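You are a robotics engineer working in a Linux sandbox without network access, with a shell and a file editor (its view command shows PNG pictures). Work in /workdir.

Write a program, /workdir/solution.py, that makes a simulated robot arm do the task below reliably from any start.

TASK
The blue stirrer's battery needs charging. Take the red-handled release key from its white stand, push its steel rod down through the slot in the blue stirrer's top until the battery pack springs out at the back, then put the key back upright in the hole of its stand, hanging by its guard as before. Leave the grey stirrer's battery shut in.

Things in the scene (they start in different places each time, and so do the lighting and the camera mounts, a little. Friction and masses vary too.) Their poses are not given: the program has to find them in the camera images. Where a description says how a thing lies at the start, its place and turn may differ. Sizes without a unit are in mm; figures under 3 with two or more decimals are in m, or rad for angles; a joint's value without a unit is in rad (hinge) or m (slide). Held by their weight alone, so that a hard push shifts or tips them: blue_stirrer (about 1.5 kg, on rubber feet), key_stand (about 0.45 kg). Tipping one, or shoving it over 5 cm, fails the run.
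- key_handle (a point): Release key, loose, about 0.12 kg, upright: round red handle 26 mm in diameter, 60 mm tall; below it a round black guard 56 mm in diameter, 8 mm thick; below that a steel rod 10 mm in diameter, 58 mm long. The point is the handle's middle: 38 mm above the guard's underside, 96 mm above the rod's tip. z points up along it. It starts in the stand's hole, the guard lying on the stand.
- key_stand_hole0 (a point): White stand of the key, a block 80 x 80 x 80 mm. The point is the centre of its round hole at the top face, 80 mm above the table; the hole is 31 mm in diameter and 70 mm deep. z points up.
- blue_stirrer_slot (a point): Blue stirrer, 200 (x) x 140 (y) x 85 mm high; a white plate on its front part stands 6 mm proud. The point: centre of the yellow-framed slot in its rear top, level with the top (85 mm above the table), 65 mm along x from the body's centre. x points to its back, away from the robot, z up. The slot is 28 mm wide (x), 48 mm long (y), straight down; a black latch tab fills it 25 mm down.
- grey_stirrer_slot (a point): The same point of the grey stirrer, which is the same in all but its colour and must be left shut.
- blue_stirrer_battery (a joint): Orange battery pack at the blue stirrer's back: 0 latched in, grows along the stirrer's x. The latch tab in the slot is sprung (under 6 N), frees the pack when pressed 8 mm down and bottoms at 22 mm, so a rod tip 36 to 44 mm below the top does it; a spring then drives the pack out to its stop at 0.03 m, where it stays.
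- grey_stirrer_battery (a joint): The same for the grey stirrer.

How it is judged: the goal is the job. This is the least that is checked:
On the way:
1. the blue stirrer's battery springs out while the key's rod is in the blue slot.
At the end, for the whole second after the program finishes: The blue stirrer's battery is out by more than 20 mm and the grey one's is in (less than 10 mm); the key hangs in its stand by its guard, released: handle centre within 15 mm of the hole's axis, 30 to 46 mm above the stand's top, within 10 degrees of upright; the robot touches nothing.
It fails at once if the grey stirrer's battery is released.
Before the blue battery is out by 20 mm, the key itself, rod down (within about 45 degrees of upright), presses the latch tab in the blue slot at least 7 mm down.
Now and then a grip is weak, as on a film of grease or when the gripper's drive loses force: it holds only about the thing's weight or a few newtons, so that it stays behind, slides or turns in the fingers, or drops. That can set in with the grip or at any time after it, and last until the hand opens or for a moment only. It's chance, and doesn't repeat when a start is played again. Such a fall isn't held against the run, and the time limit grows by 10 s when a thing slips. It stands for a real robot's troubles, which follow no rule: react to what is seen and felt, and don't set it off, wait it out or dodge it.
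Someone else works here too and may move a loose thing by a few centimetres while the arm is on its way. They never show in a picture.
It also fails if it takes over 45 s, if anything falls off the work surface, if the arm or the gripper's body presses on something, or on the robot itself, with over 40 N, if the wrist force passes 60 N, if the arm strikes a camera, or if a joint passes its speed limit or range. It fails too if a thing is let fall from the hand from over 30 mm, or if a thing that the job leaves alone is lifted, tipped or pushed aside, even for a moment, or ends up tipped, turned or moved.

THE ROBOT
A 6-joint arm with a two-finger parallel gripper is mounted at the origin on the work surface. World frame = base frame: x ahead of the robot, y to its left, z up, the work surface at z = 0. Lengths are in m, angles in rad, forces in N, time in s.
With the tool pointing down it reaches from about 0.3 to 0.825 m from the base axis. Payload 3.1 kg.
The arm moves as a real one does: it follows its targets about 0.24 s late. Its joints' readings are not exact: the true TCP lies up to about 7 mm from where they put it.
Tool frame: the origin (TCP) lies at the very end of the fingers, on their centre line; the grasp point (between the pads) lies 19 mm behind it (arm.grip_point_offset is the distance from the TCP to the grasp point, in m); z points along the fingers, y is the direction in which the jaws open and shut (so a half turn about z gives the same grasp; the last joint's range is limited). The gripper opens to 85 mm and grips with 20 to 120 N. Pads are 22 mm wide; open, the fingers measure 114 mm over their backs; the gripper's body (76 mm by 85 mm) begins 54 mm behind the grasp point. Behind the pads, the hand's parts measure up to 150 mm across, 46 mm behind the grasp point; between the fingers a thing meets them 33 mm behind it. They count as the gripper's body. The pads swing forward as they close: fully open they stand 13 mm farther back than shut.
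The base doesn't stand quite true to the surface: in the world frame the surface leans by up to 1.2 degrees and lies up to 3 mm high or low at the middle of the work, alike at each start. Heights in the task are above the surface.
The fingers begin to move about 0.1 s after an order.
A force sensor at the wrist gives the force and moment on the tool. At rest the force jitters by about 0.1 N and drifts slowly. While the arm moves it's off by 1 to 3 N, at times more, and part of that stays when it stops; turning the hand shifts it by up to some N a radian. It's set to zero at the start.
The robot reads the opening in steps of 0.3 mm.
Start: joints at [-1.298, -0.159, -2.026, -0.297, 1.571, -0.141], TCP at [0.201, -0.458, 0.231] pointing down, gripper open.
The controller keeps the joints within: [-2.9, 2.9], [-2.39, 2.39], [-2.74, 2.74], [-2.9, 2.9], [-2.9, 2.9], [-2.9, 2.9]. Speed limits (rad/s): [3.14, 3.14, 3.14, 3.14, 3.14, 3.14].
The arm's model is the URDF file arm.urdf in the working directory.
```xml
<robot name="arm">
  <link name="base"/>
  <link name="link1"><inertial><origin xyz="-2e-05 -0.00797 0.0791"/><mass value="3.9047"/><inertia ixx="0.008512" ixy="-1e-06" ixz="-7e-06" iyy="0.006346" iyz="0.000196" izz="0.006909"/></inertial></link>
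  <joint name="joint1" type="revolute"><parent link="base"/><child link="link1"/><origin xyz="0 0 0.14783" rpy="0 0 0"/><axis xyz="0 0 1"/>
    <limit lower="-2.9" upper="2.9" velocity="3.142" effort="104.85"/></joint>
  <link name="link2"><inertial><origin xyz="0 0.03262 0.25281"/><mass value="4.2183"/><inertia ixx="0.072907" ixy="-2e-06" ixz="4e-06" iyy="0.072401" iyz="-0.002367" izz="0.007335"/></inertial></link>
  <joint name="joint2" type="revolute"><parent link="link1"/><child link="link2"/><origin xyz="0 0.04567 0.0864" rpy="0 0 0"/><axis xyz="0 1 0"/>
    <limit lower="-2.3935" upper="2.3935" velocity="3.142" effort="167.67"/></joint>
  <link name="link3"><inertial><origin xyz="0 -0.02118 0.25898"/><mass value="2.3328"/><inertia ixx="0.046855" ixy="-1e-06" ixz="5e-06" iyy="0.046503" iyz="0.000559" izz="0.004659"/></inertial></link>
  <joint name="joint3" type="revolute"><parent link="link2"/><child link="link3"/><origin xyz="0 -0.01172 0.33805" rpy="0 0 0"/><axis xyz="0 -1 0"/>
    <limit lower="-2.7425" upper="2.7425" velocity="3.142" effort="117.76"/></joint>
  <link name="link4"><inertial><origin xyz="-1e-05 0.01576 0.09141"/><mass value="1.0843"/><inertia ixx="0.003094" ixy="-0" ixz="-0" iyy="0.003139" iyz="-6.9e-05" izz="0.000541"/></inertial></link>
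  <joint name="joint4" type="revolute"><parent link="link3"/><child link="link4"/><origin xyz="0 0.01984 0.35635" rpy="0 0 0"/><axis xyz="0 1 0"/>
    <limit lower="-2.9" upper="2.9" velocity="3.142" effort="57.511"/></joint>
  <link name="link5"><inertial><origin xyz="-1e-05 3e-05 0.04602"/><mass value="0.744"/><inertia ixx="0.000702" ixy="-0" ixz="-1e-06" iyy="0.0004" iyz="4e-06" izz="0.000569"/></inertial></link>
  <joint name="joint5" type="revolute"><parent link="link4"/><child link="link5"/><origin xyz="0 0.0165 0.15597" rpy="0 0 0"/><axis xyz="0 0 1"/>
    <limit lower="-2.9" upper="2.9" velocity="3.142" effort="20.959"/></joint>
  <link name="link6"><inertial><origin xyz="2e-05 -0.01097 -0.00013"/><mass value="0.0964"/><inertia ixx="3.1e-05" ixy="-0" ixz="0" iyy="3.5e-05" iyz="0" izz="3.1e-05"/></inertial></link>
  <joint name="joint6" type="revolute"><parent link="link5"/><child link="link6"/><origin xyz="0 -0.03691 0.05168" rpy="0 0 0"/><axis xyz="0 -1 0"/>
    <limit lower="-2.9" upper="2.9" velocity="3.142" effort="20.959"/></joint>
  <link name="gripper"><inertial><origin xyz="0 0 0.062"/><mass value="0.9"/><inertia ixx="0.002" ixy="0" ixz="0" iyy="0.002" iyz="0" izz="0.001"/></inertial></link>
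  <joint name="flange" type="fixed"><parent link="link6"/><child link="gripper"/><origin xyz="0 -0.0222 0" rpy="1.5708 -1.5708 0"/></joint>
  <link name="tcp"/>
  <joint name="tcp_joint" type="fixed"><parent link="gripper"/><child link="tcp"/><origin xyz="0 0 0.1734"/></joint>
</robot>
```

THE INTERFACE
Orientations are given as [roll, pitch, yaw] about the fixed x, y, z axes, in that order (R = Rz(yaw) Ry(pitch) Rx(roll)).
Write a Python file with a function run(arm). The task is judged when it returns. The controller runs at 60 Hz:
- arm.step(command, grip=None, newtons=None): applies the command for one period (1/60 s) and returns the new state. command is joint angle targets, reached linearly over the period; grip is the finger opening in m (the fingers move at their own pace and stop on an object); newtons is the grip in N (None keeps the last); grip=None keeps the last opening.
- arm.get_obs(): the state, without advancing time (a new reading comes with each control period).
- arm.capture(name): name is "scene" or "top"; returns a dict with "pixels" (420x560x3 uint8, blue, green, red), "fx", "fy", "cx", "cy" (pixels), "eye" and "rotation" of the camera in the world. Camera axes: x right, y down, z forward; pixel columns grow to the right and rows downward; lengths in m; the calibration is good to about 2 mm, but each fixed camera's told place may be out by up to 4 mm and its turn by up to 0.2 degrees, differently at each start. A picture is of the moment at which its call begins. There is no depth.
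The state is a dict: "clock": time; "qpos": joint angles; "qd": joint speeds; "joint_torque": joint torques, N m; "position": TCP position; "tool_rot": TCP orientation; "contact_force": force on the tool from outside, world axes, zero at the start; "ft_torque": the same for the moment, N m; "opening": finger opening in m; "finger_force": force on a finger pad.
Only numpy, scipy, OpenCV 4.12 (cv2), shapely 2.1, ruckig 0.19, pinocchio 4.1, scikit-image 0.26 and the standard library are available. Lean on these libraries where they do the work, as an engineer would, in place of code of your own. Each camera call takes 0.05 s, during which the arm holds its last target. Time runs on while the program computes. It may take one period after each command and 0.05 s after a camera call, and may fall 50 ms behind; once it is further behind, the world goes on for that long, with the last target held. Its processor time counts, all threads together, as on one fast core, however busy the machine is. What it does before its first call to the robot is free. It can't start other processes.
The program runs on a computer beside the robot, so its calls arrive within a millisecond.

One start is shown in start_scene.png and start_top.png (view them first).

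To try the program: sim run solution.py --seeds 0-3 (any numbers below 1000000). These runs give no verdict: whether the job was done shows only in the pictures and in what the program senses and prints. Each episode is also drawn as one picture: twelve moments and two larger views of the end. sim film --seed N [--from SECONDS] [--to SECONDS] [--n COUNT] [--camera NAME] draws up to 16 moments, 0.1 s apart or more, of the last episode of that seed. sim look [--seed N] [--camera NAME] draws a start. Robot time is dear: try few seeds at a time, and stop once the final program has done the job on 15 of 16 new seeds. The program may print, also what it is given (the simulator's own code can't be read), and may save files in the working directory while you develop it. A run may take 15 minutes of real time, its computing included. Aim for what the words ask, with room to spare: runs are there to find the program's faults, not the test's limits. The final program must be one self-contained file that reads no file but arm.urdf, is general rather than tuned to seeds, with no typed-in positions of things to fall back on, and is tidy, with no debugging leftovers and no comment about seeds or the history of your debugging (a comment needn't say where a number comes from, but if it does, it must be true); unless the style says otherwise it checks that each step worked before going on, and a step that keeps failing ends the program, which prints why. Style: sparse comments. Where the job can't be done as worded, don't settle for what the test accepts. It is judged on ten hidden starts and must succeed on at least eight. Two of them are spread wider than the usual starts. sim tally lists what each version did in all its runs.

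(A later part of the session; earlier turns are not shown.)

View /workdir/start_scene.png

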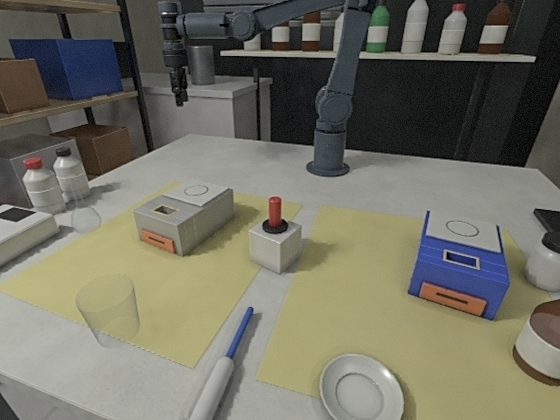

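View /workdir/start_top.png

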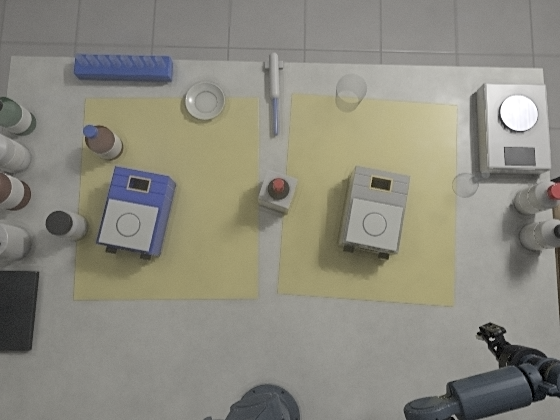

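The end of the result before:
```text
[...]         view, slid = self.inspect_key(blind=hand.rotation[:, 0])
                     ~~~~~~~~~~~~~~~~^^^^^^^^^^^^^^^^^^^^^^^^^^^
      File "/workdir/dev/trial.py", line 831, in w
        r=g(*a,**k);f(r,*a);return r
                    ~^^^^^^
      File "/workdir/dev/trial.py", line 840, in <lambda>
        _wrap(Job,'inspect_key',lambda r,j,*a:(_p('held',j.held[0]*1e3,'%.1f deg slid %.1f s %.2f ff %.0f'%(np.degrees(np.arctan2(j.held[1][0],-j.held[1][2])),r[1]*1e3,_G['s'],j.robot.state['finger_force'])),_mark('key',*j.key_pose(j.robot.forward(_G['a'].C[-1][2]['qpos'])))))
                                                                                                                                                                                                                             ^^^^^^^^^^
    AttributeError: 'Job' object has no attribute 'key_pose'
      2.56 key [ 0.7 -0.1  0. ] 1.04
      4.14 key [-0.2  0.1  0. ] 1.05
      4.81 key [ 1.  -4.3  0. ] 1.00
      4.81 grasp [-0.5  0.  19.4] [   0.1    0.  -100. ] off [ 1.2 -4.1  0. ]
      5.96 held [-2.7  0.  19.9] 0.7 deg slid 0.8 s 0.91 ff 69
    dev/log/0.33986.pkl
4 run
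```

```bash
cd /workdir; cat >> dev/shim.py <<'E'
Job.key_pose=lambda j,h:(h.act(j.held[0]),h.rotation@j.held[1])
E
dev/go 1; grep -q Traceback dev/last.txt || dev/go 2-5
```

```text
seed 1: ran (16.88 s, 0.27 s of it while the program computed)
  peaks : {'wrist_N': 10.08, 'joint_speed': 0.46}
  printed:
      2.55 key [-0.2  0.3  0. ] 0.99
      4.15 key [0.6 0.2 0. ] 0.98
      4.82 key [ 1.5 -7.3  0. ] 0.93
      4.82 grasp [ 0.5 -0.  19.3] [   0.1    0.  -100. ] off [ 0.7 -7.2  0. ]
      5.97 held [-0.5  0.  18.8] 0.0 deg slid 0.6 s 0.70 ff 69
      5.97 slot [0. 0. 0.] 0.82
      7.63 held [-1.4  0.  19.4] -1.9 deg slid 2.1 s 0.85 ff 69
      7.63 slot [0. 0. 0.] 0.82
      9.38 depth 40.0 [0.5 0.9 2.5]
      10.20 slot [0. 0. 0.] 0.81
      10.25 held [-1.3  0.  18.9] -2.2 deg slid 0.6 s 0.82 ff 69
      11.90 held [-1.3  0.  18. ] 0.8 deg slid 3.1 s 0.71 ff 69
      11.90 hole [-0.   1.8  0. ] 1.45
      14.10 depth 56.4 [-3.   2.2  9.6]
      14.15 key [4.  0.6 0. ] 0.70
      15.58 key [ 2.  -0.4  0. ] 1.00
    done: the blue battery is out and the key hangs in its stand
    dev/log/0.31602.pkl
1 run
seed 2: ran (19.8 s, 0.3 s of it while the program computed)
  peaks : {'wrist_N': 19.61, 'joint_speed': 0.42}; upsets: ['blue_stirrer was moved 19 mm at 8.0 s']
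  printed:
      2.52 key [0.7 0.4 0. ] 1.00
      4.10 key [ 0.  -0.1  0. ] 1.00
      4.77 key [ 0.3 -3.4  0. ] 0.90
      4.77 grasp [-0.9  0.  19.4] [   0.1    0.  -100. ] off [ 0.9 -2.5  0. ]
      5.92 held [ 1.8  0.  19.5] -0.3 deg slid 0.4 s 0.86 ff 69
      5.92 slot [0. 0. 0.] 0.86
      7.45 held [ 2.4  0.  18.8] -0.2 deg slid 0.7 s 0.85 ff 69
      7.45 slot [0. 0. 0.] 0.85
      8.72 depth 1.2 [-5.  -0.7 17.8]
      8.77 held [ 2.1  0.  18.6] 0.6 deg slid 0.8 s 0.79 ff 71
      9.43 slot [17. -9.  0.] 0.85
      9.53 held [ 3.4  0.  19.5] -0.7 deg slid 1.6 s 0.86 ff 69
    9.5 s: the battery stayed in
      10.57 held [ 2.9  0.  19.3] -0.9 deg slid 0.3 s 0.80 ff 69
      10.57 slot [0. 0. 0.] 0.86
      12.32 depth 40.0 [0.2 0.1 2.5]
      13.13 slot [0. 0. 0.] 0.85
      13.18 held [ 2.7  0.  18.1] -0.2 deg slid 1.3 s 0.79 ff 69
      14.68 held [ 0.   0.  21.3] -1.3 deg slid 3.4 s 0.83 ff 69
      14.68 hole [0.4 1.8 0. ] 1.26
      17.02 depth 58.5 [-1.5  0.5  5.1]
      17.07 key [2.6 0.1 0. ] 0.68
      18.50 key [ 1.8 -0.   0. ] 1.00
    done: the blue battery is out and the key hangs in its stand
    dev/log/0.32556.pkl
seed 3: ran (16.52 s, 0.36 s of it while the program computed)
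  peaks : {'wrist_N': 5.52, 'joint_speed': 0.39}; upsets: ['blue_stirrer was moved 25 mm at 1.3 s']
  printed:
      2.54 key [ 0.8 -0.   0. ] 1.04
      4.14 key [-0.3  0.1  0. ] 1.06
      4.81 key [ 0.3 -4.9  0. ] 1.00
      4.81 grasp [-1.3  0.  19.4] [   0.1    0.  -100. ] off [ 1.2 -4.3  0. ]
      5.96 held [-1.9  0.  20.3] 0.5 deg slid 1.0 s 0.90 ff 69
      5.96 slot [-13.  22.   0.] 0.7
      7.58 held [-2.1  0.  19.7] 0.3 deg slid 0.6 s 0.96 ff 69
      7.58 slot [0. 0. 0.] 0.69
      9.34 depth 40.2 [-0.6 -1.2  1.8]
      10.16 slot [0. 0. 0.] 0.69
      10.21 held [-2.5  0.  20. ] -0.6 deg slid 1.0 s 0.95 ff 69
      11.64 held [-2.5  0.  20.8] -0.4 deg slid 0.8 s 0.96 ff 69
      11.64 hole [ 1.3 -0.   0. ] 1.12
      13.74 depth 59.1 [-1.6 -0.4  2.3]
      13.79 key [2.8 0.2 0. ] 0.78
      15.22 key [3.4 0.2 0. ] 1.05
    done: the blue battery is out and the key hangs in its stand
    dev/log/0.33986.pkl
seed 4: ran (22.69 s, 0.46 s of it while the program computed)
  peaks : {'wrist_N': 6.47, 'joint_speed': 0.42}
  printed:
      2.43 key [ 0.3 -0.4  0. ] 0.68
      4.02 key [-0.4  0.1  0. ] 0.69
      4.68 key [ 1.4 -4.6  0. ] 0.64
      4.68 grasp [-0.3 -0.  19.4] [   0.1    0.  -100. ] off [ 1.4 -4.   0. ]
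      6.73 key [-4.  -3.9  0. ] 0.70
    6.7 s: the key slipped out of the hand
      8.18 key [-3.6 -4.2  0. ] 0.69
      9.92 key [-0.   0.6  0. ] 0.72
      10.58 key [0.3 0.1 0. ] 0.67
      10.58 grasp [ 0.1 -0.  19.4] [   0.1    0.  -100. ] off [ 1.4 -3.9  0. ]
      11.73 held [-0.2  0.  19.4] 0.2 deg slid 0.1 s 0.74 ff 69
      11.73 slot [0. 0. 0.] 0.78
      13.33 held [ 0.8  0.  20.1] -3.3 deg slid 3.6 s 0.64 ff 69
      13.39 slot [0. 0. 0.] 0.7
      15.14 depth 40.0 [ 1.2 -1.1  1.9]
      15.96 slot [0. 0. 0.] 0.67
      16.01 held [ 0.7  0.  18.1] -1.6 deg slid 2.6 s 0.60 ff 69
      17.61 held [-0.9  0.  19.3] -1.5 deg slid 1.1 s 0.71 ff 69
      17.61 hole [1.2 1.4 0. ] 1.45
      19.86 depth 57.6 [-0.9  0.8  6.2]
      19.91 key [ 2.6 -0.6  0. ] 0.55
      21.34 key [ 2.  -0.8  0. ] 0.68
    done: the blue battery is out and the key hangs in its stand
    dev/log/0.31816.pkl
seed 5: ran (16.87 s, 0.34 s of it while the program computed)
  peaks : {'wrist_N': 4.71, 'joint_speed': 0.42}
  printed:
      2.64 key [-0.6  0.2  0. ] 1.01
      4.22 key [ 0.5 -0.1  0. ] 0.99
      4.89 key [-0. -7.  0.] 0.92
      4.89 grasp [-1.1  0.  19.3] [   0.1    0.  -100. ] off [ 0.7 -6.7  0. ]
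      6.04 held [-4.1  0.  20. ] -0.1 deg slid 0.7 s 0.89 ff 69
      6.04 slot [ 0. -1.  0.] 0.85
      7.78 held [-5.5  0.  18.7] -1.7 deg slid 2.1 s 0.94 ff 69
      7.78 slot [0. 1. 0.] 0.84
      9.53 depth 39.7 [ 0.2 -1.2  2.8]
      10.34 slot [0. 0. 0.] 0.84
      10.39 held [-5.4  0.  18.7] -1.8 deg slid 0.1 s 0.94 ff 69
      12.03 held [-5.   0.  20.7] -0.4 deg slid 2.5 s 0.89 ff 69
      12.03 hole [-1.9 -1.6  0. ] 1.40
      14.09 depth 59.2 [-0.7 -1.5  1.9]
      14.14 key [1.3 0.9 0. ] 0.78
      15.57 key [2.9 0.5 0. ] 1.00
    done: the blue battery is out and the key hangs in its stand
    dev/log/0.32669.pkl
4 run
```

```bash
cd /workdir; PYTHONPATH=dev python - <<'E'
from ed import rep
rep("return origin if score > 0.45 else None","return origin if score > 0.4 else None",
"if seen is None or np.linalg.norm(seen - bench.hole) > 0.012:","if depth < 0.01 or seen is None or np.linalg.norm(seen - bench.hole) > 0.013:")
E
cat > dev/drop.py <<'E'

def _fault(s,k):
    if not s.L: return k
    o=s.L[-1][1]
    if 't0' not in _G and o['finger_force']>50:
        _G['t0']=o['clock']+1.5+6.3*((s.C[0][1]['eye'][1]*1e4)%1);print('INJECT at',_G['t0'])
    if 't0' in _G and o['clock']>_G['t0']:
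        _G['n']=_G.get('n',0)+1
        if _G['n']<20 and not k: return dict(grip=.029)
        if _G['n']==20 and not k and o['opening']<.032: return dict(grip=0.)
    return k
E
dev/go 6-13 dev/drop.py | grep -v " slot \[0. 0. 0"
```

```text
seed 6: ran (23.42 s, 1.01 s of it while the program computed)
  peaks : {'wrist_N': 3.9, 'joint_speed': 0.41}
  printed:
      2.60 key [0.3 0.  0. ] 0.67
      4.15 key [-0.   0.3  0. ] 0.65
    INJECT at 9.707384981461868
      4.82 key [ 0.4 -6.3  0. ] 0.52
      4.82 grasp [-0.8 -0.  19.4] [   0.1    0.  -100. ] off [ 0.9 -6.2  0. ]
      5.97 held [-2.1  0.  19.1] 0.8 deg slid 0.8 s 0.57 ff 69
      7.50 held [ 0.4  0.  19.7] -1.9 deg slid 2.8 s 0.67 ff 69
      9.27 depth 40.2 [-0.7 -1.2  2.6]
      10.08 slot [1. 0. 0.] 0.73
      10.13 held [ 1.6  0.  69.6] -1.5 deg slid 49.9 s 0.67 ff 0
      13.02 key None 0.11
    13.0 s: the key slipped out of the hand
      14.93 slot [-1.  0.  0.] 0.89
      15.62 fallen [687.  302.9  23.8] [-98.1 -18.2  -6.1]
      21.04 grasp [ 33.   -0.  -12.5] [-98.5   0.  -17.5] off [ 1.8 -6.   0. ]
    stopped: the arm cannot reach the place
    dev/log/0.35445.pkl
seed 7: ran (26.85 s, 0.93 s of it while the program computed)
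  peaks : {'wrist_N': 6.7, 'joint_speed': 0.49}
  printed:
      2.64 key [-0.4 -0.2  0. ] 0.99
      4.22 key [0.7 0.1 0. ] 0.98
    INJECT at 10.371891893666849
      4.89 key [ 0.7 -1.6  0. ] 0.98
      4.89 grasp [ 0.1  0.  19.4] [   0.1    0.  -100. ] off [ 0.3 -1.5  0. ]
      6.04 held [ 0.   0.  19.9] -0.0 deg slid 0.5 s 0.84 ff 69
      7.76 held [-1.9  0.  19.2] -0.2 deg slid 0.7 s 0.91 ff 69
      9.53 depth 40.3 [-0.6 -0.   3.1]
      10.39 held [-1.8  0.  19.5] -0.3 deg slid 0.4 s 0.90 ff 69
      12.81 key None 0.04
    12.8 s: the key slipped out of the hand
      15.01 slot [-1.  0.  0.] 0.5
      15.52 fallen [ 547.5 -193.3  118.7] [  0.3   1.4 100. ]
      19.47 grasp [ 0.5  0.  15.1] [   0.   -0. -100.] off [ 0.3 -1.5  0. ]
      21.65 held [ 0.9  0.  15. ] -1.2 deg slid 1.2 s 0.76 ff 69
      21.65 hole [3.3 0.7 0. ] 0.96
      23.97 depth 58.1 [-1.7  0.8  6.3]
      24.02 key [ 0.6 -0.7  0. ] 0.76
      25.47 key [1.5 0.1 0. ] 0.97
    done: the blue battery is out and the key hangs in its stand
    dev/log/0.31551.pkl
seed 8: ran (28.37 s, 1.11 s of it while the program computed)
  peaks : {'wrist_N': 16.59, 'joint_speed': 0.44}; upsets: ['blue_stirrer was moved 16 mm at 8.4 s']
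  printed:
      2.43 key [0.6 0.4 0. ] 0.74
      4.03 key [0.2 0.1 0. ] 0.76
    INJECT at 11.762986423154349
      4.70 key [ 0.6 -6.8  0. ] 0.66
      4.70 grasp [-1.8  0.  19.4] [   0.1    0.  -100. ] off [ 2.  -5.8  0. ]
      5.85 held [ 0.7  0.  19.9] -0.7 deg slid 0.9 s 0.76 ff 69
      5.85 slot [1. 0. 0.] 0.71
      7.58 held [ 6.1  0.  23. ] 1.7 deg slid 4.0 s 0.70 ff 69
      7.58 slot [ 0. -1.  0.] 0.77
      9.33 depth 40.1 [1.4 2.6 1.5]
      10.15 slot [ 9. 13.  0.] 0.75
      10.20 held [ 5.8  0.  23.6] 1.5 deg slid 0.6 s 0.76 ff 69
      11.93 held [ 0.6  0.  19.2] -0.2 deg slid 4.5 s 0.75 ff 4
      11.93 hole [ 2.7 -2.7  0. ] 1.45
      13.33 depth 9.6 [ 1.2  1.8 15.3]
      14.75 key [-24.8  11.7   0. ] 0.74
    14.7 s: the key slipped out of the hand
      16.82 slot [-1.  1.  0.] 0.87
      17.49 fallen [466.6 -58.9  75.4] [ -0.3  -0.3 100. ]
      19.43 key [1.1 0.7 0. ] 0.75
      21.07 key [-0.   0.1  0. ] 0.76
      21.74 key [-0.8 -1.   0. ] 0.65
      21.74 grasp [-1.2 -0.  19.3] [   0.    0. -100.] off [ 0.2 -6.8  0. ]
      22.89 held [-0.2  0.  19.7] 0.0 deg slid 0.4 s 0.72 ff 69
      22.89 slot [1. 0. 0.] 0.73
      23.24 held [-0.7  0.  19.4] -1.1 deg slid 1.2 s 0.72 ff 69
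      23.24 hole [ 5.2 -3.7  0. ] 1.43
      25.52 depth 57.7 [0.5 1.6 6.1]
      25.57 key [ 2.3 -0.1  0. ] 0.48
      27.01 key [3. 0. 0.] 0.75
    done: the blue battery is out and the key hangs in its stand
    dev/log/0.34631.pkl
seed 9: ran (10.97 s, 0.35 s of it while the program computed)
  peaks : {'wrist_N': 16.76, 'joint_speed': 0.4}; upsets: ['blue_stirrer was moved 22 mm at 8.0 s']
  printed:
      2.38 key [0.5 0.1 0. ] 0.95
      4.00 key [ 0.1 -0.1  0. ] 0.94
    INJECT at 8.17062028493559
      4.67 key [ 0.2 -3.3  0. ] 0.82
      4.67 grasp [-0.9 -0.  19.4] [   0.    0. -100.] off [ 0.9 -2.4  0. ]
      5.82 held [-0.8  0.  19. ] -0.6 deg slid 0.8 s 0.90 ff 69
      7.38 held [ 0.6  0.  18.1] -1.5 deg slid 1.3 s 0.86 ff 69
      8.85 depth 13.2 [-1.7  1.6 15.7]
      9.57 slot [-19. -11.   0.] 0.79
      9.67 held [-2.1  0.   2.7] 0.7 deg slid 15.5 s 0.80 ff 69
    9.6 s: the grip is failing, so the key goes back for a new one
    stopped: the arm cannot reach the place
    dev/log/0.32498.pkl
seed 10: ran (28.31 s, 1.11 s of it while the program computed)
  peaks : {'wrist_N': 18.45, 'joint_speed': 0.6}
  printed:
      2.57 key [0.6 0.2 0. ] 0.74
      4.15 key [ 0.3 -0.1  0. ] 0.73
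    INJECT at 7.055530406111146
      4.82 key [ 0. -2.  0.] 0.59
      4.82 grasp [-0.8  0.  19.4] [   0.1    0.  -100. ] off [ 0.5 -1.7  0. ]
      5.97 held [-3.8  0.  18.2] -0.2 deg slid 1.3 s 0.56 ff 69
      7.50 held [-3.8  0.  18.2] -0.2 deg slid 0.0 s 0.37 ff 0
      7.57 slot [1. 0. 0.] 0.63
      8.85 depth 2.4 [ 0.2 -0.4 17.1]
      10.22 key None 0.09
    10.2 s: the key slipped out of the hand
      12.68 slot [-1.  0.  0.] 0.86
      13.35 fallen [601.2 473.9  25.3] [ -9.6 -95.7 -27.3]
      18.85 grasp [ 33.4  -0.  -12.8] [-98.5   0.  -17.4] off [ 3.5 -0.9  0. ]
      22.13 held [ 29.2   0.  -17.1] -83.4 deg slid 5.9 s 0.54 ff 69
      22.13 hole [-1.2 -1.7  0. ] 1.39
      23.03 held [ 30.5   0.  -16.8] -83.7 deg slid 1.4 s 0.55 ff 69
      23.03 hole [-0.   0.1  0. ] 1.37
      25.43 depth 58.0 [ 0.1 -0.1  7.3]
      25.48 key [-1. -1.  0.] 0.44
      26.88 key [-2.7 -1.4  0. ] 0.55
    done: the blue battery is out and the key hangs in its stand
    dev/log/0.35264.pkl
seed 11: ran (13.92 s, 0.29 s of it while the program computed)
  peaks : {'wrist_N': 4.33, 'joint_speed': 0.44}
  printed:
      2.67 key [1.  0.3 0. ] 0.90
      4.26 key [-0.1  0.1  0. ] 0.91
    INJECT at 11.07574463580034
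      4.92 key [ 0.9 -6.7  0. ] 0.85
      4.92 grasp [-1.3 -0.  19.4] [   0.1    0.  -100. ] off [ 1.9 -6.4  0. ]
      6.08 held [-0.8  0.  20.4] -0.1 deg slid 1.0 s 0.85 ff 69
      6.08 slot [1. 0. 0.] 0.81
      7.61 held [ 0.7  0.  20.6] -1.6 deg slid 1.6 s 0.83 ff 69
      7.61 slot [-1.  0.  0.] 0.81
      9.38 depth 40.2 [0.8 0.6 2.8]
      10.24 held [ 1.5  0.  20.8] -0.6 deg slid 1.1 s 0.75 ff 69
      12.62 key [-1.5 -6.5  0. ] 0.84
    12.6 s: the key slipped out of the hand
    done: the blue battery is out and the key hangs in its stand
    dev/log/0.32397.pkl
seed 12: ran (14.09 s, 0.44 s of it while the program computed)
  peaks : {'wrist_N': 4.24, 'joint_speed': 0.39}
  printed:
      2.89 key [0.3 0.3 0. ] 0.90
      4.44 key [-0.1 -0.   0. ] 0.86
    INJECT at 11.402107531324887
      5.11 key [-0.1 -4.3  0. ] 0.74
      5.11 grasp [-1.2 -0.  19.4] [   0.1    0.  -100. ] off [ 0.7 -3.7  0. ]
      6.26 held [-2.7  0.  18.8] 0.6 deg slid 0.8 s 0.61 ff 69
      7.79 held [-5.   0.  20.2] -1.8 deg slid 2.8 s 0.63 ff 69
      9.54 depth 40.0 [ 0.6 -0.5  2.9]
      10.41 held [-4.4  0.  20. ] -1.7 deg slid 0.2 s 0.55 ff 69
      12.79 key [1.5 6.7 0. ] 0.90
    12.7 s: the key slipped out of the hand
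    done: the blue battery is out and the key hangs in its stand
    dev/log/0.33535.pkl
seed 13: ran (22.88 s, 0.32 s of it while the program computed)
  peaks : {'wrist_N': 7.41, 'joint_speed': 0.42}; upsets: ['blue_stirrer was moved 32 mm at 1.2 s']
  printed:
      2.46 key [1.  0.2 0. ] 1.03
      4.08 key [-0.1 -0.2  0. ] 1.05
    INJECT at 9.543479867407545
      4.74 key [-0.3 -4.   0. ] 0.91
      4.74 grasp [-1.4 -0.  19.4] [   0.1    0.  -100. ] off [ 0.8 -3.5  0. ]
      6.79 key [-3.4 -3.1  0. ] 1.02
    6.7 s: the key slipped out of the hand
      8.24 key [-2.9 -3.5  0. ] 1.03
      9.97 key [-0.1 -0.2  0. ] 1.03
      10.26 key [ 0.4 -0.   0. ] 0.97
      10.26 grasp [ 0.  -0.  19.6] [   0.1    0.  -100. ] off [ 0.8 -3.5  0. ]
      11.41 held [-2.9  0.  19.1] -1.1 deg slid 1.2 s 0.87 ff 69
      11.41 slot [-18. -27.   0.] 0.75
      12.94 held [-6.5  0.  20.4] -1.2 deg slid 1.2 s 0.93 ff 69
      12.94 slot [0. 1. 0.] 0.73
      14.72 depth 40.5 [ 1.  -0.8  3.1]
      15.54 slot [ 0. -1.  0.] 0.75
      15.59 held [-6.9  0.  20.4] -2.0 deg slid 0.9 s 0.94 ff 69
      17.12 held [ 3.1  0.  17.1] -3.6 deg slid 3.3 s 0.81 ff 69
      17.12 hole [3.5 2.5 0. ] 1.32
      17.89 held [-1.2  0.  18.3] -1.9 deg slid 2.0 s 0.81 ff 69
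      17.89 hole [0.2 0.1 0. ] 1.34
      20.04 depth 56.1 [-0.8 -0.5  7.4]
      20.09 key [-2.  -1.3  0. ] 0.82
      21.52 key [-0.1 -1.   0. ] 1.02
    done: the blue battery is out and the key hangs in its stand
    dev/log/0.35097.pkl
8 run
```

```bash
cd /workdir; grep "seed 10 drawn" dev/last.txt; cp $(grep "seed 10 drawn" dev/last.txt | awk '{print $NF}') dev/f.png; cp $(sim film --seed 8 --from 11.6 --to 14.4 --n 8 | awk '{print $NF}') dev/g.png
```

View /workdir/dev/f.png

View /workdir/dev/g.png

```text
seed 10 drawn, picture: /workdir/pics/film_43_10.png
```

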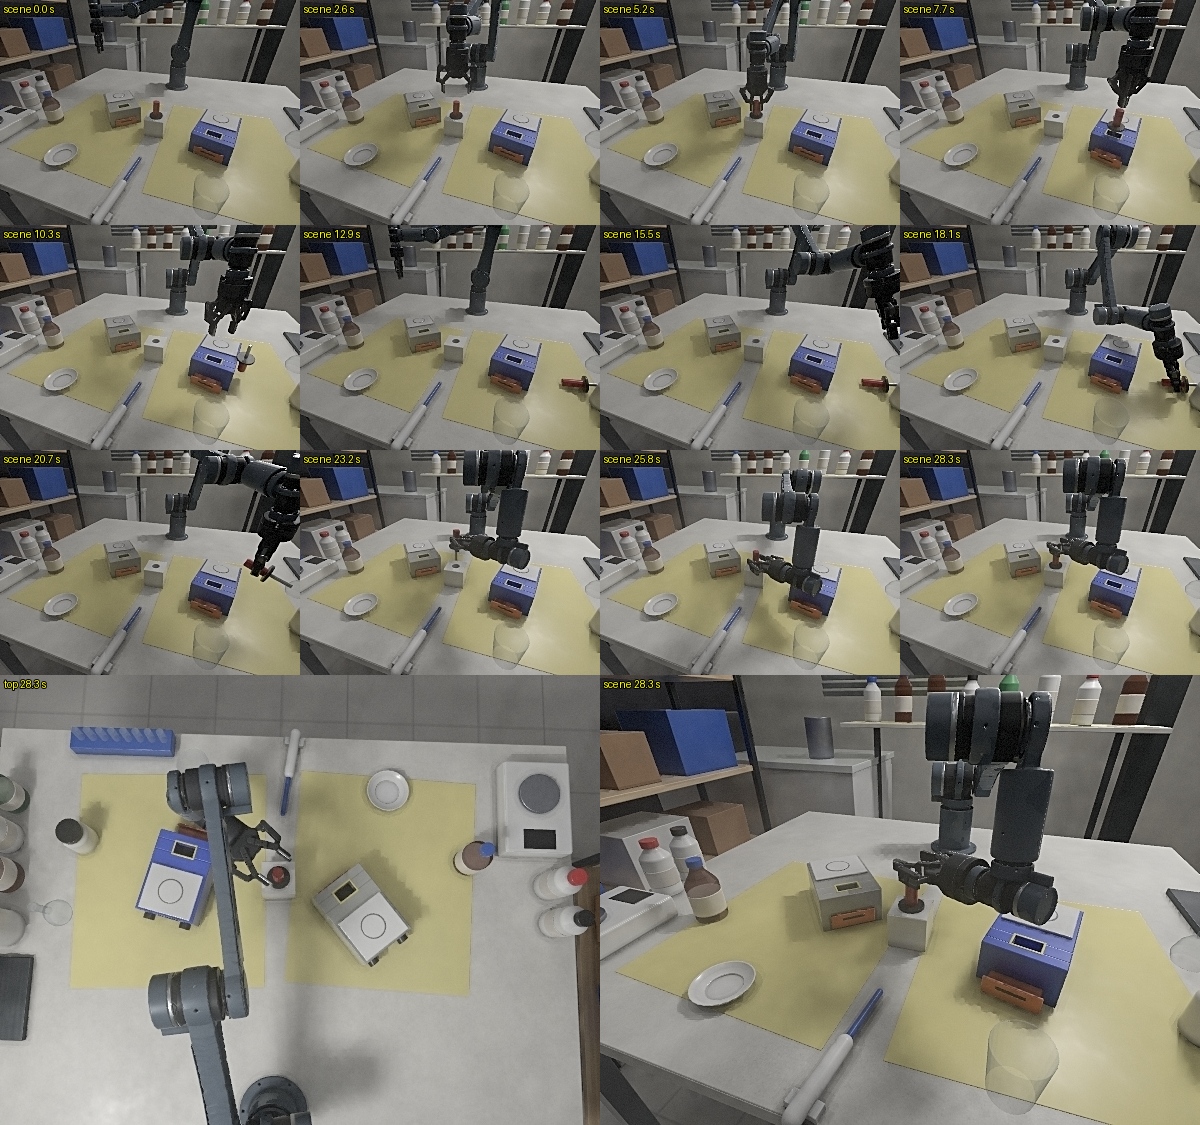

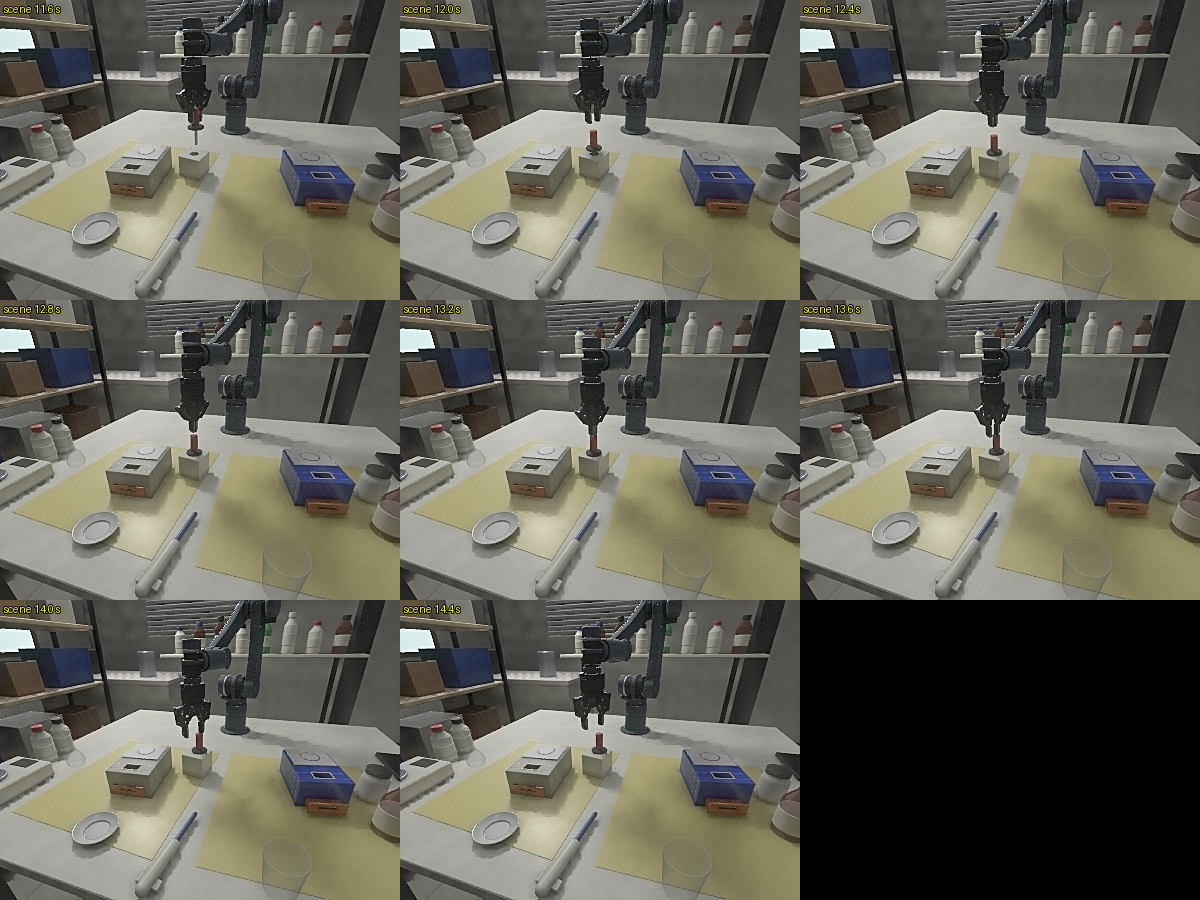

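```bash
cd /workdir; PYTHONPATH=dev python - <<'E'
from ed import rep
s=open('solution.py').read()
def between(a,b): return s[s.index(a):s.index(b)]
rep(between("    def let_go(self):","    def insist_on_firm_grip"),'''    def let_go(self):
        """Open, back away and look whether the key hangs in its stand."""
        robot, bench = self.robot, self.bench
        self.held = None
        if robot.state["opening"] > HANDLE_WIDTH / 2:
            robot.open(RELEASE)
        robot.rise_to(max(bench.hole[2] + 0.11, robot.aim().translation[2] + 0.015))
        robot.wait(0.3)
        robot.open(RELEASE)
        seen = bench.key_in_stand(bench.look("scene"))
        self.key_astray = seen is None or np.linalg.norm(seen - bench.hole) > 0.015

    def check_grip(self):
        if not self.robot.holds_key():
            self.let_go()
            raise Setback("the key slipped out of the hand")

    def fit_in_jaws(self, view, hand, low, high, samples, blind=np.zeros(3)):
        """Fit the key's (sideways shift, slide, tilt) between the jaws; return them, its pose and the score.

        blind is the direction along the pads in which the hand's place was unknown at the grasp:
        a key found off centre then tells of an opposite offset of the hand.
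        """
        origin, axis = self.held
        crosswise = np.cross(axis, [0, 1, 0])

        def pose(x):
            axes = np.cos(x[..., 2:]) * axis + np.sin(x[..., 2:]) * crosswise
            return origin + HANDLE_MIDDLE * (axis - axes) + x[..., :1] * crosswise + x[..., 1:2] * axes, axes

        def score(x):
            origins, axes = pose(x)
            return key_score(view, origins @ hand.rotation.T + hand.translation - x[:, :1] * blind,
                             axes @ hand.rotation.T) - 2 * abs(x[:, 0]) - 0.15 * abs(x[:, 2])

        x, best = maximise(score, low, high, samples)
        return x, pose(x), best

    def settle_grasp(self, blind):
        """Learn how far off the pads' centre the key was gripped."""
        self.check_grip()
        hand, view = self.robot.hand(), self.bench.look("scene")
        span = np.array([0.011, 0.002, 0.02])
        x, pose, score = self.fit_in_jaws(view, hand, -span, span, 100, blind)
        if score > KEY_SEEN and abs(x[1]) < 0.9 * span[1]:
            self.held, self.robot.offset = pose, self.robot.offset - x[0] * blind

    def inspect_key(self):
        """Correct for a slip of the key or else for the arm's error; return the view and the slip."""
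        self.check_grip()
        hand, view = self.robot.hand(), self.bench.look("scene")
        origin, axis = hand.act(self.held[0]), hand.rotation @ self.held[1]
        sight = unit(origin - view.eye)
        sideways = unit(np.cross(sight, UP))
        picture_plane = np.array([sideways, np.cross(sideways, sight)])
        error, firm_score = maximise(lambda x: key_score(view, origin + x @ picture_plane, axis),
                                     [-0.007, -0.004], [0.007, 0.004], 100)
        x, pose, slip_score = self.fit_in_jaws(view, hand, [-0.015, -0.05, -0.9], [0.015, 0.025, 0.9], 2500)
        self.check_grip()
        if slip_score > max(firm_score + 0.04, KEY_SEEN):
            self.held = pose
            return view, np.hypot(x[1], ROD_LENGTH * x[2])
        if firm_score > KEY_SEEN:
            self.robot.offset = self.robot.offset + error @ picture_plane
        return view, 0.0

''',
"        view, slid = self.inspect_key(blind=hand.rotation[:, 0])","        self.settle_grasp(blind=hand.rotation[:, 0])\n        view, slid = self.inspect_key()",
"TRIES = 4\n","KEY_SEEN, SLOT_SEEN, HOLE_SEEN = 0.4, 0.5, 0.6  # least scores of a sighting\nTRIES = 4\n",
"found = [(0.4, None)]","found = [(KEY_SEEN, None)]","return origin if score > 0.4 else","return origin if score > KEY_SEEN else",
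"found = [(0.5, None, 0.0)]","found = [(SLOT_SEEN, None, 0.0)]","            if score > 0.5:\n                above","            if score > SLOT_SEEN:\n                above",
"        if score > 0.5:\n            self.blue","        if score > SLOT_SEEN:\n            self.blue","return score > 0.5","return score > SLOT_SEEN",
"if score > 0.6:","if score > HOLE_SEEN:","return score > 0.6","return score > HOLE_SEEN",
"""                    self.recover_key()
                if self.held is None:
                    self.take_from_stand()
                if self.wants_press() and not self.key_astray:
                    self.press_latch()
                self.hang_up()
""","""                    self.recover_key()
                elif self.held is None:
                    self.take_from_stand()
                elif self.wants_press() and not self.key_astray:
                    self.press_latch()
                else:
                    self.hang_up()
""",
"        while True:\n","        while self.wants_press() or self.held is not None or self.key_astray:\n",
"""            if self.held is None and not self.key_astray and not self.wants_press():
                break
""","",
between("    def follow(self","    def halt"),'''    def follow(self, targets, force, settle, with_key=False):
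        """Play joint targets. Stop and return False on a change of wrist force or a lost key."""
        calm = np.array(self.state["contact_force"])
        felt = np.zeros(3)
        for n, self.target in enumerate(targets + targets[-1:] * round(settle / DT)):
            self.tick()
            felt += 0.5 * (self.state["contact_force"] - calm - felt)
            if np.linalg.norm(felt) > force or (with_key and not self.holds_key()):
                self.halt()
                return False
            if n >= len(targets) and abs(self.target - self.state["qpos"]).max() < 0.003:
                break
        return True

''',
"force=25.0, settle=0.6):","force=25.0, settle=0.6, with_key=False):","self.follow(targets[1:], force, settle)","self.follow(targets[1:], force, settle, with_key)",
"""        self.robot.line(self.carrying(self.robot.aim().rotation, place - depth * UP), 0.06, force, 0.4)
""","""        goal = self.carrying(self.robot.aim().rotation, place - depth * UP)
        self.robot.line(goal, speed=0.06, force=force, settle=0.4, with_key=True)
        self.check_grip()
""",
"""        self.check_grip()
        if abs(depth) < 0.01:""","        if abs(depth) < 0.01:",
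between("def hand_spheres","# ---------------------------------------------------------------- the job"),'''def hand_spheres(opening):
    """Rows of (x, y, z, radius) in the tool frame that stand in for the gripper behind its fingertips."""
    pad, tip = opening / 2, -pad_setback(opening)
    finger = np.array([(0, pad + 0.006, tip - 0.025, 0.011), (0, pad + 0.015, tip - 0.052, 0.018),
                       (0, 0.044 + pad / 4, -0.08, 0.018), (0, 0.045, -0.105, 0.02)])
    return np.vstack([finger, finger * [1, -1, 1, 1], [(0, 0, z, 0.043) for z in (-0.11, -0.14, -0.17, -0.24)]])


def fingertip_corners(opening):
    return np.array([(x, side * (width / 2 + 0.012), -pad_setback(width))
                     for x, side, width in product((-0.011, 0.011), (-1, 1), (HANDLE_WIDTH, opening))])


''',
"self.robot.wrist_points(q)).min() - 0.06","self.robot.wrist_points(q)).min() - 0.055",
between("    def nearest_pose","    def travel"),'''    def nearest_pose(self, pose_for, place, skew, descent):
        """A reachable hand pose with room to descend, as near to skew as may be, and its joints."""
        robot = self.robot
        for change in np.radians([0, 15, -15, 30, -30, 45]):
            hands = [pose_for(rotation, place) for rotation in self.facing_camera(place, skew + change)]
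            options = [(hand, q) for hand in hands if (q := robot.posture(hand)) is not None]
            for hand, q in sorted(options, key=lambda o: np.linalg.norm(o[1] - robot.target)):
                low = robot.inverse(shifted(hand, -descent * UP), q)
                if low is not None and self.room(low) > 0.004:
                    return hand, q
        raise Setback("the arm cannot reach the place")

''',
"self.nearest_pose([pin.SE3(r, above) for r in self.facing_camera(above, skew)], approach[2])","self.nearest_pose(pin.SE3, above, skew, approach[2])",
"""        tip = bench.hole + CARRY * UP
        lifted, _ = self.nearest_pose([self.carrying(r, tip) for r in self.facing_camera(tip, SKEW)], 0)""","        lifted, _ = self.nearest_pose(self.carrying, bench.hole + CARRY * UP, SKEW, 0)",
"""        hands = [self.carrying(rotation, tip) for rotation in self.facing_camera(tip, SKEW)]
        self.travel(*self.nearest_pose(hands, CARRY + ROD_LENGTH))""","        self.travel(*self.nearest_pose(self.carrying, tip, SKEW, CARRY + ROD_LENGTH))",
between("    def grasps(self","    def plan_pick_up"),'''    def grasps(self, origin, axis):
        """(rotation, point on the handle, opening) of grasps that clear the things, best first."""
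        level = unit(np.cross(axis, UP) + [1e-6, 0, 0])
        rotations, slants = [], []
        for roll, slant in product(np.radians(np.arange(0, 360, 10)), np.radians([0, 20, 40, 52, 64, 76, 88])):
            jaws = turn(axis, roll) @ level
            fingers = turn(jaws, slant) @ -axis
            rotations.append(np.column_stack([np.cross(jaws, fingers), jaws, fingers]))
            slants.append(slant)
        rotations, slants = np.array(rotations), np.array(slants)
        steepness = -rotations[:, 2, 2]
        options = []
        for along, opening in product((0.036, 0.048), (0.06, 0.044)):
            point, spheres = origin + along * axis, hand_spheres(opening)

            def gaps(local, bite):
                return self.bench.clearance(point + (local + bite * UP) @ rotations.transpose(0, 2, 1))

            tips = gaps(fingertip_corners(opening), LEAST_BITE).min(axis=1)
            body = np.min([gaps(spheres[:, :3], bite) - spheres[:, 3] for bite in (0.012, -0.015, -0.04)], axis=(0, 2))
            costs = (0.005 * (slants ** 2 - 2 * steepness) - 0.1 * opening
                     - np.minimum(body, 0.01) - 2 * np.minimum(tips, 0.003))
            options += [(costs[n], rotations[n], point, opening)
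                        for n in np.flatnonzero((steepness > 0.5) & (np.minimum(tips, body) > -0.003))]
        return [option[1:] for option in sorted(options, key=lambda option: option[0])]

''')
E
cat > dev/t3.py <<'E'
import sys,glob,pickle,os,time,collections;sys.path.insert(0,'.')
import solution as S,numpy as np,pinocchio as pin
class A:
    def __init__(s,d):s.d=d
    def capture(s,n):return s.d[n][0]
    def get_obs(s):return s.d['obs']
M=pin.buildModelFromUrdf('arm.urdf');rng=np.random.default_rng(1);C=collections.Counter();T=[]
for f in sorted(glob.glob('dev/cap_*.pkl'),key=os.path.getmtime):
    j=S.Job(A(pickle.load(open(f,'rb'))),M);b=j.bench;n=0
    while n<20:
        o=b.hole+(b.blue.slot-b.hole)*rng.uniform(0,1)+rng.normal(0,.09,3);o[2]=.027;h=rng.uniform(0,6.3)
        a=np.array([.97*np.cos(h),.97*np.sin(h),-.243])
        if (b.clearance(o+np.outer([-.055,.004,.06],a)+[0,0,.02])<[.005,.026,.013]).any():continue
        n+=1;t=time.time()
        try:q,bf,g,op=j.plan_pick_up(o,a)
        except S.Setback:
            C['nogrip' if not j.grasps(o,a) else 'noik']+=1;T.append(time.time()-t);continue
        T.append(time.time()-t);g=S.shifted(g,-.008*g.rotation[:,2])
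        j.held=g.actInv(o),g.rotation.T@a;sl=round(np.degrees(np.arccos(-j.held[1][2])))
        try:
            h,q2=j.nearest_pose(j.carrying,b.hole+.03*S.UP,S.SKEW,.088);C[sl,'ok']+=1
            up=lambda h:j.robot.posture(S.shifted(h,(.24-h.translation[2])*S.UP))
            q1,q3=up(g),up(h)
            if q1 is None: C['norise']+=1;continue
            for nm,qa,qb in (('out',j.robot.home,q),('back',q1,q2 if q3 is None else q3)):
                if min(min(j.room(x),b.clearance(j.rod_tip(j.robot.forward(x))) if nm=='back' else b.clearance(j.robot.forward(x).translation)) for x in np.linspace(qa,qb,20))<.015:C['path',nm]+=1
        except S.Setback:C[sl,'noplace']+=1
print(C,max(T))
E
OMP_NUM_THREADS=1 python dev/t3.py
```

```text
Counter({(76, 'ok'): 76, (88, 'noplace'): 69, (64, 'ok'): 52, (52, 'ok'): 44, 'nogrip': 32, (88, 'ok'): 28, 'noik': 19, ('path', 'back'): 8}) 0.6029605865478516
```

```bash
cd /workdir; PYTHONPATH=dev python - <<'E'
from ed import rep
rep("[0, 20, 40, 52, 64, 76, 88]","[0, 20, 40, 52, 64, 75, 84]","product((0.036, 0.048)","product((0.036, 0.05)",
"""            options += [(costs[n], rotations[n], point, opening)
                        for n in np.flatnonzero((steepness > 0.5) & (np.minimum(tips, body) > -0.003))]""",
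"""            clears_stirrers_at_stand = along + 0.1 * np.cos(slants) > 0.06
            usable = (steepness > 0.45) & (np.minimum(tips, body) > -0.003) & clears_stirrers_at_stand
            options += [(costs[n], rotations[n], point, opening) for n in np.flatnonzero(usable)]""",
"SAFE_HEIGHT = 0.24","SAFE_HEIGHT = 0.27")
E
sed -i 's/(.24-h/(S.SAFE_HEIGHT-h/' dev/t3.py; OMP_NUM_THREADS=1 python dev/t3.py
cat >> dev/shim.py <<'E'
_wrap(Job,'inspect_key',lambda r,j,*a:print('          off',j.robot.offset*1e3))
E
dev/go 6 dev/drop.py; grep -q Traceback dev/last.txt || dev/go 14-20 dev/drop.py | grep -v " slot \[\|  [2-4]\... key"
```

```text
Counter({(75, 'ok'): 99, 'nogrip': 63, (64, 'ok'): 50, (52, 'ok'): 44, 'noik': 33, (84, 'noplace'): 21, 'norise': 13, (84, 'ok'): 10, ('path', 'back'): 10}) 0.5147168636322021
seed 6: ran (28.07 s, 1.09 s of it while the program computed)
  peaks : {'wrist_N': 7.65, 'joint_speed': 0.41}
  printed:
      2.67 key [0.5 0.2 0. ] 0.67
      4.24 key [-0.1 -0.1  0. ] 0.65
    INJECT at 9.799084981461869
      4.91 key [ 0.1 -6.4  0. ] 0.49
      4.91 grasp [-1.1  0.  19.4] [   0.1    0.  -100. ] off [ 0.9 -6.2  0. ]
      6.11 held [-2.2  0.  19.3] 0.8 deg slid 0.0 s 0.57 ff 69
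              off [ 1.4 -6.6  0.3]
      6.11 slot [0. 0. 0.] 0.84
      7.64 held [-2.2  0.  19.3] 0.8 deg slid 0.0 s 0.67 ff 69
              off [ 2.  -4.6 -0.3]
      7.64 slot [0. 0. 0.] 0.84
      9.41 depth 40.3 [-0.4 -0.7  2.7]
      10.22 slot [1. 0. 0.] 0.69
      10.28 held [-2.6  0.  66.4] -0.3 deg slid 47.1 s 0.67 ff 0
              off [ 2.  -4.6 -0.3]
      13.39 key None 0.12
    13.3 s: the key slipped out of the hand
      15.51 slot [-6.  0.  0.] 0.41
      16.15 fallen [488.4 263.2 114.9] [-3.7 -0.8 99.9]
      20.85 grasp [ 0.   0.  17.1] [   0.    0. -100.] off [ 2.  -4.6 -0.3]
      23.07 held [ 0.   0.  17.1] 0.0 deg slid 0.0 s 0.55 ff 69
              off [ 1.2 -2.5  0.7]
      23.07 hole [-1.4 -0.6  0. ] 1.42
      25.28 depth 56.5 [-2.6  0.3  7.5]
      25.33 key [ 0.8 -1.   0. ] 0.43
      26.72 key [1.3 0.2 0. ] 0.70
    done: the blue battery is out and the key hangs in its stand
    dev/log/0.35445.pkl
1 run
seed 14: ran (23.45 s, 1.03 s of it while the program computed)
  peaks : {'wrist_N': 6.36, 'joint_speed': 0.61}
  printed:
    INJECT at 7.278269659988027
      4.82 grasp [ 0.2 -0.  19.5] [   0.1    0.  -100. ] off [ 1.2 -3.6  0. ]
      6.02 held [ 0.2  0.  19.8] -0.4 deg slid 0.0 s 0.67 ff 69
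              off [ 1.5 -3.9  0.2]
      7.40 held [ 0.2  0.  19.8] -0.4 deg slid 0.0 s 0.66 ff 69
              off [ 1.5 -4.1  0.4]
      9.30 key None 0.09
    9.2 s: the key slipped out of the hand
      11.90 fallen [ 656.4 -170.2  110.6] [ -0.1  -0.1 100. ]
      16.03 grasp [ 0.  -0.  17.2] [  -0.    0. -100.] off [ 1.5 -4.1  0.4]
      18.30 held [ 0.  -0.  17.2] -0.0 deg slid 0.0 s 0.63 ff 69
              off [ 0.9 -3.3  1. ]
      18.30 hole [1.2 0.4 0. ] 1.24
      20.62 depth 58.2 [-1.8  0.4  6. ]
      20.67 key [-0.4  0.9  0. ] 0.48
      22.05 key [1.8 0.5 0. ] 0.83
    done: the blue battery is out and the key hangs in its stand
    dev/log/0.34729.pkl
seed 15: ran (17.16 s, 0.36 s of it while the program computed)
  peaks : {'wrist_N': 8.65, 'joint_speed': 0.38}
  printed:
    INJECT at 8.658844160111107
      4.64 grasp [ 0.4  0.  19.4] [   0.    0. -100.] off [ 1.8 -4.5  0. ]
      5.84 held [ 2.4  0.  19.7] -1.1 deg slid 0.0 s 0.87 ff 69
              off [ 0.5 -4.5  0.2]
      7.74 held [ 3.9  0.  19.7] 1.3 deg slid 2.4 s 0.85 ff 69
              off [ 0.5 -4.5  0.2]
      9.47 depth 39.7 [-0.  -0.8  3.5]
      10.34 held [ 3.9  0.  19.7] 1.3 deg slid 0.0 s 0.85 ff 69
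              off [ 1.9 -5.5 -3.4]
      12.19 held [ 3.9  0.  19.7] 1.3 deg slid 0.0 s 0.92 ff 69
              off [ 1.1 -4.6 -2.4]
      12.19 hole [-0.8  3.3  0. ] 1.37
      14.44 depth 56.8 [-2.6 -0.3  8.8]
      14.49 key [-1.9 -2.6  0. ] 0.75
      15.86 key [-0.5 -2.4  0. ] 1.05
    done: the blue battery is out and the key hangs in its stand
    dev/log/0.32220.pkl
seed 16: ran (15.12 s, 0.35 s of it while the program computed)
  peaks : {'wrist_N': 4.72, 'joint_speed': 0.48}; upsets: ['blue_stirrer was moved 20 mm at 1.4 s']
  printed:
    INJECT at 11.812743539121831
      4.92 grasp [-0.8 -0.  19.4] [   0.1    0.  -100. ] off [ 0.2 -2.4  0. ]
      6.12 held [-2.6  0.  18.3] -0.4 deg slid 0.0 s 0.69 ff 69
              off [ 2.7 -2.2 -1.2]
      7.67 held [-2.6  0.  18.3] -0.4 deg slid 0.0 s 0.81 ff 69
              off [ 2.7 -3.  -0.2]
      9.45 depth 40.3 [0.9 0.1 2.8]
      10.32 held [-2.6  0.  18.3] -0.4 deg slid 0.0 s 0.77 ff 69
              off [ 2.8 -3.7  0.4]
      11.83 held [-2.6  0.  18.3] -0.4 deg slid 0.0 s 0.68 ff 69
              off [ 3.1 -2.3 -0.8]
      11.83 hole [ 0.1 -3.3  0. ] 1.39
      13.82 key [-0.4  0.9  0. ] 1.01
    13.8 s: the key slipped out of the hand
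    done: the blue battery is out and the key hangs in its stand
    dev/log/0.32683.pkl
seed 17: ran (16.49 s, 0.23 s of it while the program computed)
  peaks : {'wrist_N': 9.72, 'joint_speed': 0.42}
  printed:
    INJECT at 8.966590148982775
      4.64 grasp [-0.  -0.  19.4] [   0.1    0.  -100. ] off [ 1.3 -5.2  0. ]
      5.84 held [-1.7  0.  19.2] -0.1 deg slid 0.0 s 0.83 ff 69
              off [ 2.8 -4.7  0.5]
      7.41 held [-1.7  0.  19.2] -0.1 deg slid 0.0 s 0.81 ff 69
              off [ 2.6 -4.3  1. ]
      9.19 depth 41.2 [-0.8  1.5  0.7]
      10.06 held [-1.8  0.   6.3] 1.0 deg slid 13.0 s 0.78 ff 26
              off [ 2.6 -4.3  1. ]
      11.57 held [-1.8  0.   6.3] 1.0 deg slid 0.0 s 0.86 ff 26
              off [ 2.6 -5.3  1.4]
      11.57 hole [-2.9  0.1  0. ] 1.41
      13.74 depth 55.5 [-1.9 -0.2  9.3]
      13.79 key [ 0.3 -1.   0. ] 0.70
      15.19 key [-1.6 -3.6  0. ] 1.03
    done: the blue battery is out and the key hangs in its stand
    dev/log/0.35497.pkl
seed 18: ran (19.2 s, 0.32 s of it while the program computed)
  peaks : {'wrist_N': 7.59, 'joint_speed': 0.46}; upsets: ['blue_stirrer was moved 35 mm at 7.0 s']
  printed:
    INJECT at 7.483682362737064
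      4.80 grasp [ 0.1  0.  19.4] [   0.1    0.  -100. ] off [ 0.5 -2.7  0. ]
      6.00 held [-1.5  0.  18.6] -0.8 deg slid 0.0 s 0.42 ff 69
              off [ 3.2 -1.7 -1.9]
      7.78 held [-5.5  0.  42.8] -3.4 deg slid 24.3 s 0.88 ff 0
              off [ 3.2 -1.7 -1.9]
      8.95 held [ 0.3  0.  47.4] 2.5 deg slid 7.9 s 0.82 ff 27
              off [ 3.2 -1.7 -1.9]
      9.97 held [ 0.3  0.  47.4] 2.5 deg slid 0.0 s 0.92 ff 27
              off [ 3.6 -1.7 -2.6]
      11.72 depth 40.1 [ 0.5 -0.8  2.4]
      12.58 held [ 0.3  0.  47.4] 2.5 deg slid 0.0 s 0.89 ff 69
              off [ 3.7 -3.  -0.4]
      14.37 held [ 0.3  0.  47.4] 2.5 deg slid 0.0 s 0.54 ff 69
              off [ 3.4  0.  -1.1]
      14.37 hole [ 0.  -2.2  0. ] 1.45
      16.57 depth 56.6 [-1.1 -1.8  7.1]
      16.62 key [ 2.8 -0.5  0. ] 0.64
      17.90 key [5.6 0.1 0. ] 0.69
    done: the blue battery is out and the key hangs in its stand
    dev/log/0.33581.pkl
seed 19: ran (18.92 s, 2.89 s of it while the program computed)
  peaks : {'wrist_N': 3.57, 'joint_speed': 0.38}
  printed:
    INJECT at 6.7486107052202415
      4.72 grasp [-1.4 -0.  19.5] [   0.1    0.  -100. ] off [ 1.3 -3.2  0. ]
      5.92 held [-2.6  0.  20.1] -1.1 deg slid 0.0 s 0.97 ff 69
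              off [ 3.  -2.4 -0. ]
      8.91 key None 0.13
    8.9 s: the key slipped out of the hand
      11.14 fallen [ 554.2 -197.3   29.8] [  7.3  96.  -27.1]
    10.5 s: the hand cannot get at the key where it lies
      12.68 fallen [ 554.1 -197.2   30.2] [  7.8  96.3 -25.7]
    12.2 s: the hand cannot get at the key where it lies
      14.34 fallen [ 554.2 -197.3   29.7] [  7.3  96.4 -25.6]
    13.7 s: the hand cannot get at the key where it lies
      15.97 fallen [ 554.1 -197.5   30. ] [  7.8  96.2 -26.3]
    15.4 s: the hand cannot get at the key where it lies
      17.57 fallen [ 554.3 -197.5   29.8] [  7.8  96.1 -26.5]
    17.0 s: the hand cannot get at the key where it lies
    stopped: the hand cannot get at the key where it lies, again and again
    dev/log/0.34788.pkl
seed 20: ran (26.36 s, 0.74 s of it while the program computed)
  peaks : {'wrist_N': 6.01, 'joint_speed': 0.61}; upsets: ['blue_stirrer was moved 26 mm at 1.2 s']
  printed:
    INJECT at 9.3543834392192
      4.58 grasp [-2.9 -0.  19.4] [   0.1    0.  -100. ] off [ 2.8 -6.7  0. ]
      5.78 held [ 0.2  0.  19.6] -0.6 deg slid 0.0 s 0.78 ff 69
              off [-0.1 -7.2  0.2]
      7.15 held [ 0.2  0.  19.6] -0.6 deg slid 0.0 s 0.87 ff 69
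              off [-1.  -6.5  1.1]
      8.92 depth 40.2 [-0.1 -2.5  2.6]
      9.78 held [-0.7  0.  65.9] -1.2 deg slid 46.3 s 0.91 ff 0
              off [-1.  -6.5  1.1]
      12.83 key None 0.14
    12.8 s: the key slipped out of the hand
      15.14 fallen [ 519.  -261.7  115.9] [ -0.9  -1.1 100. ]
      19.09 grasp [-0.  -0.  17.1] [   0.    0. -100.] off [-1.  -6.5  1.1]
      21.24 held [-0.  -0.  17.1] 0.0 deg slid 0.0 s 0.82 ff 69
              off [ 0.3 -8.3 -0.1]
      21.24 hole [3.3 2.2 0. ] 1.45
      23.57 depth 58.3 [-1.6 -1.2  5.7]
      23.62 key [1.2 1.4 0. ] 0.70
      25.01 key [2.2 0.7 0. ] 0.91
    done: the blue battery is out and the key hangs in its stand
    dev/log/0.34821.pkl
7 run
```

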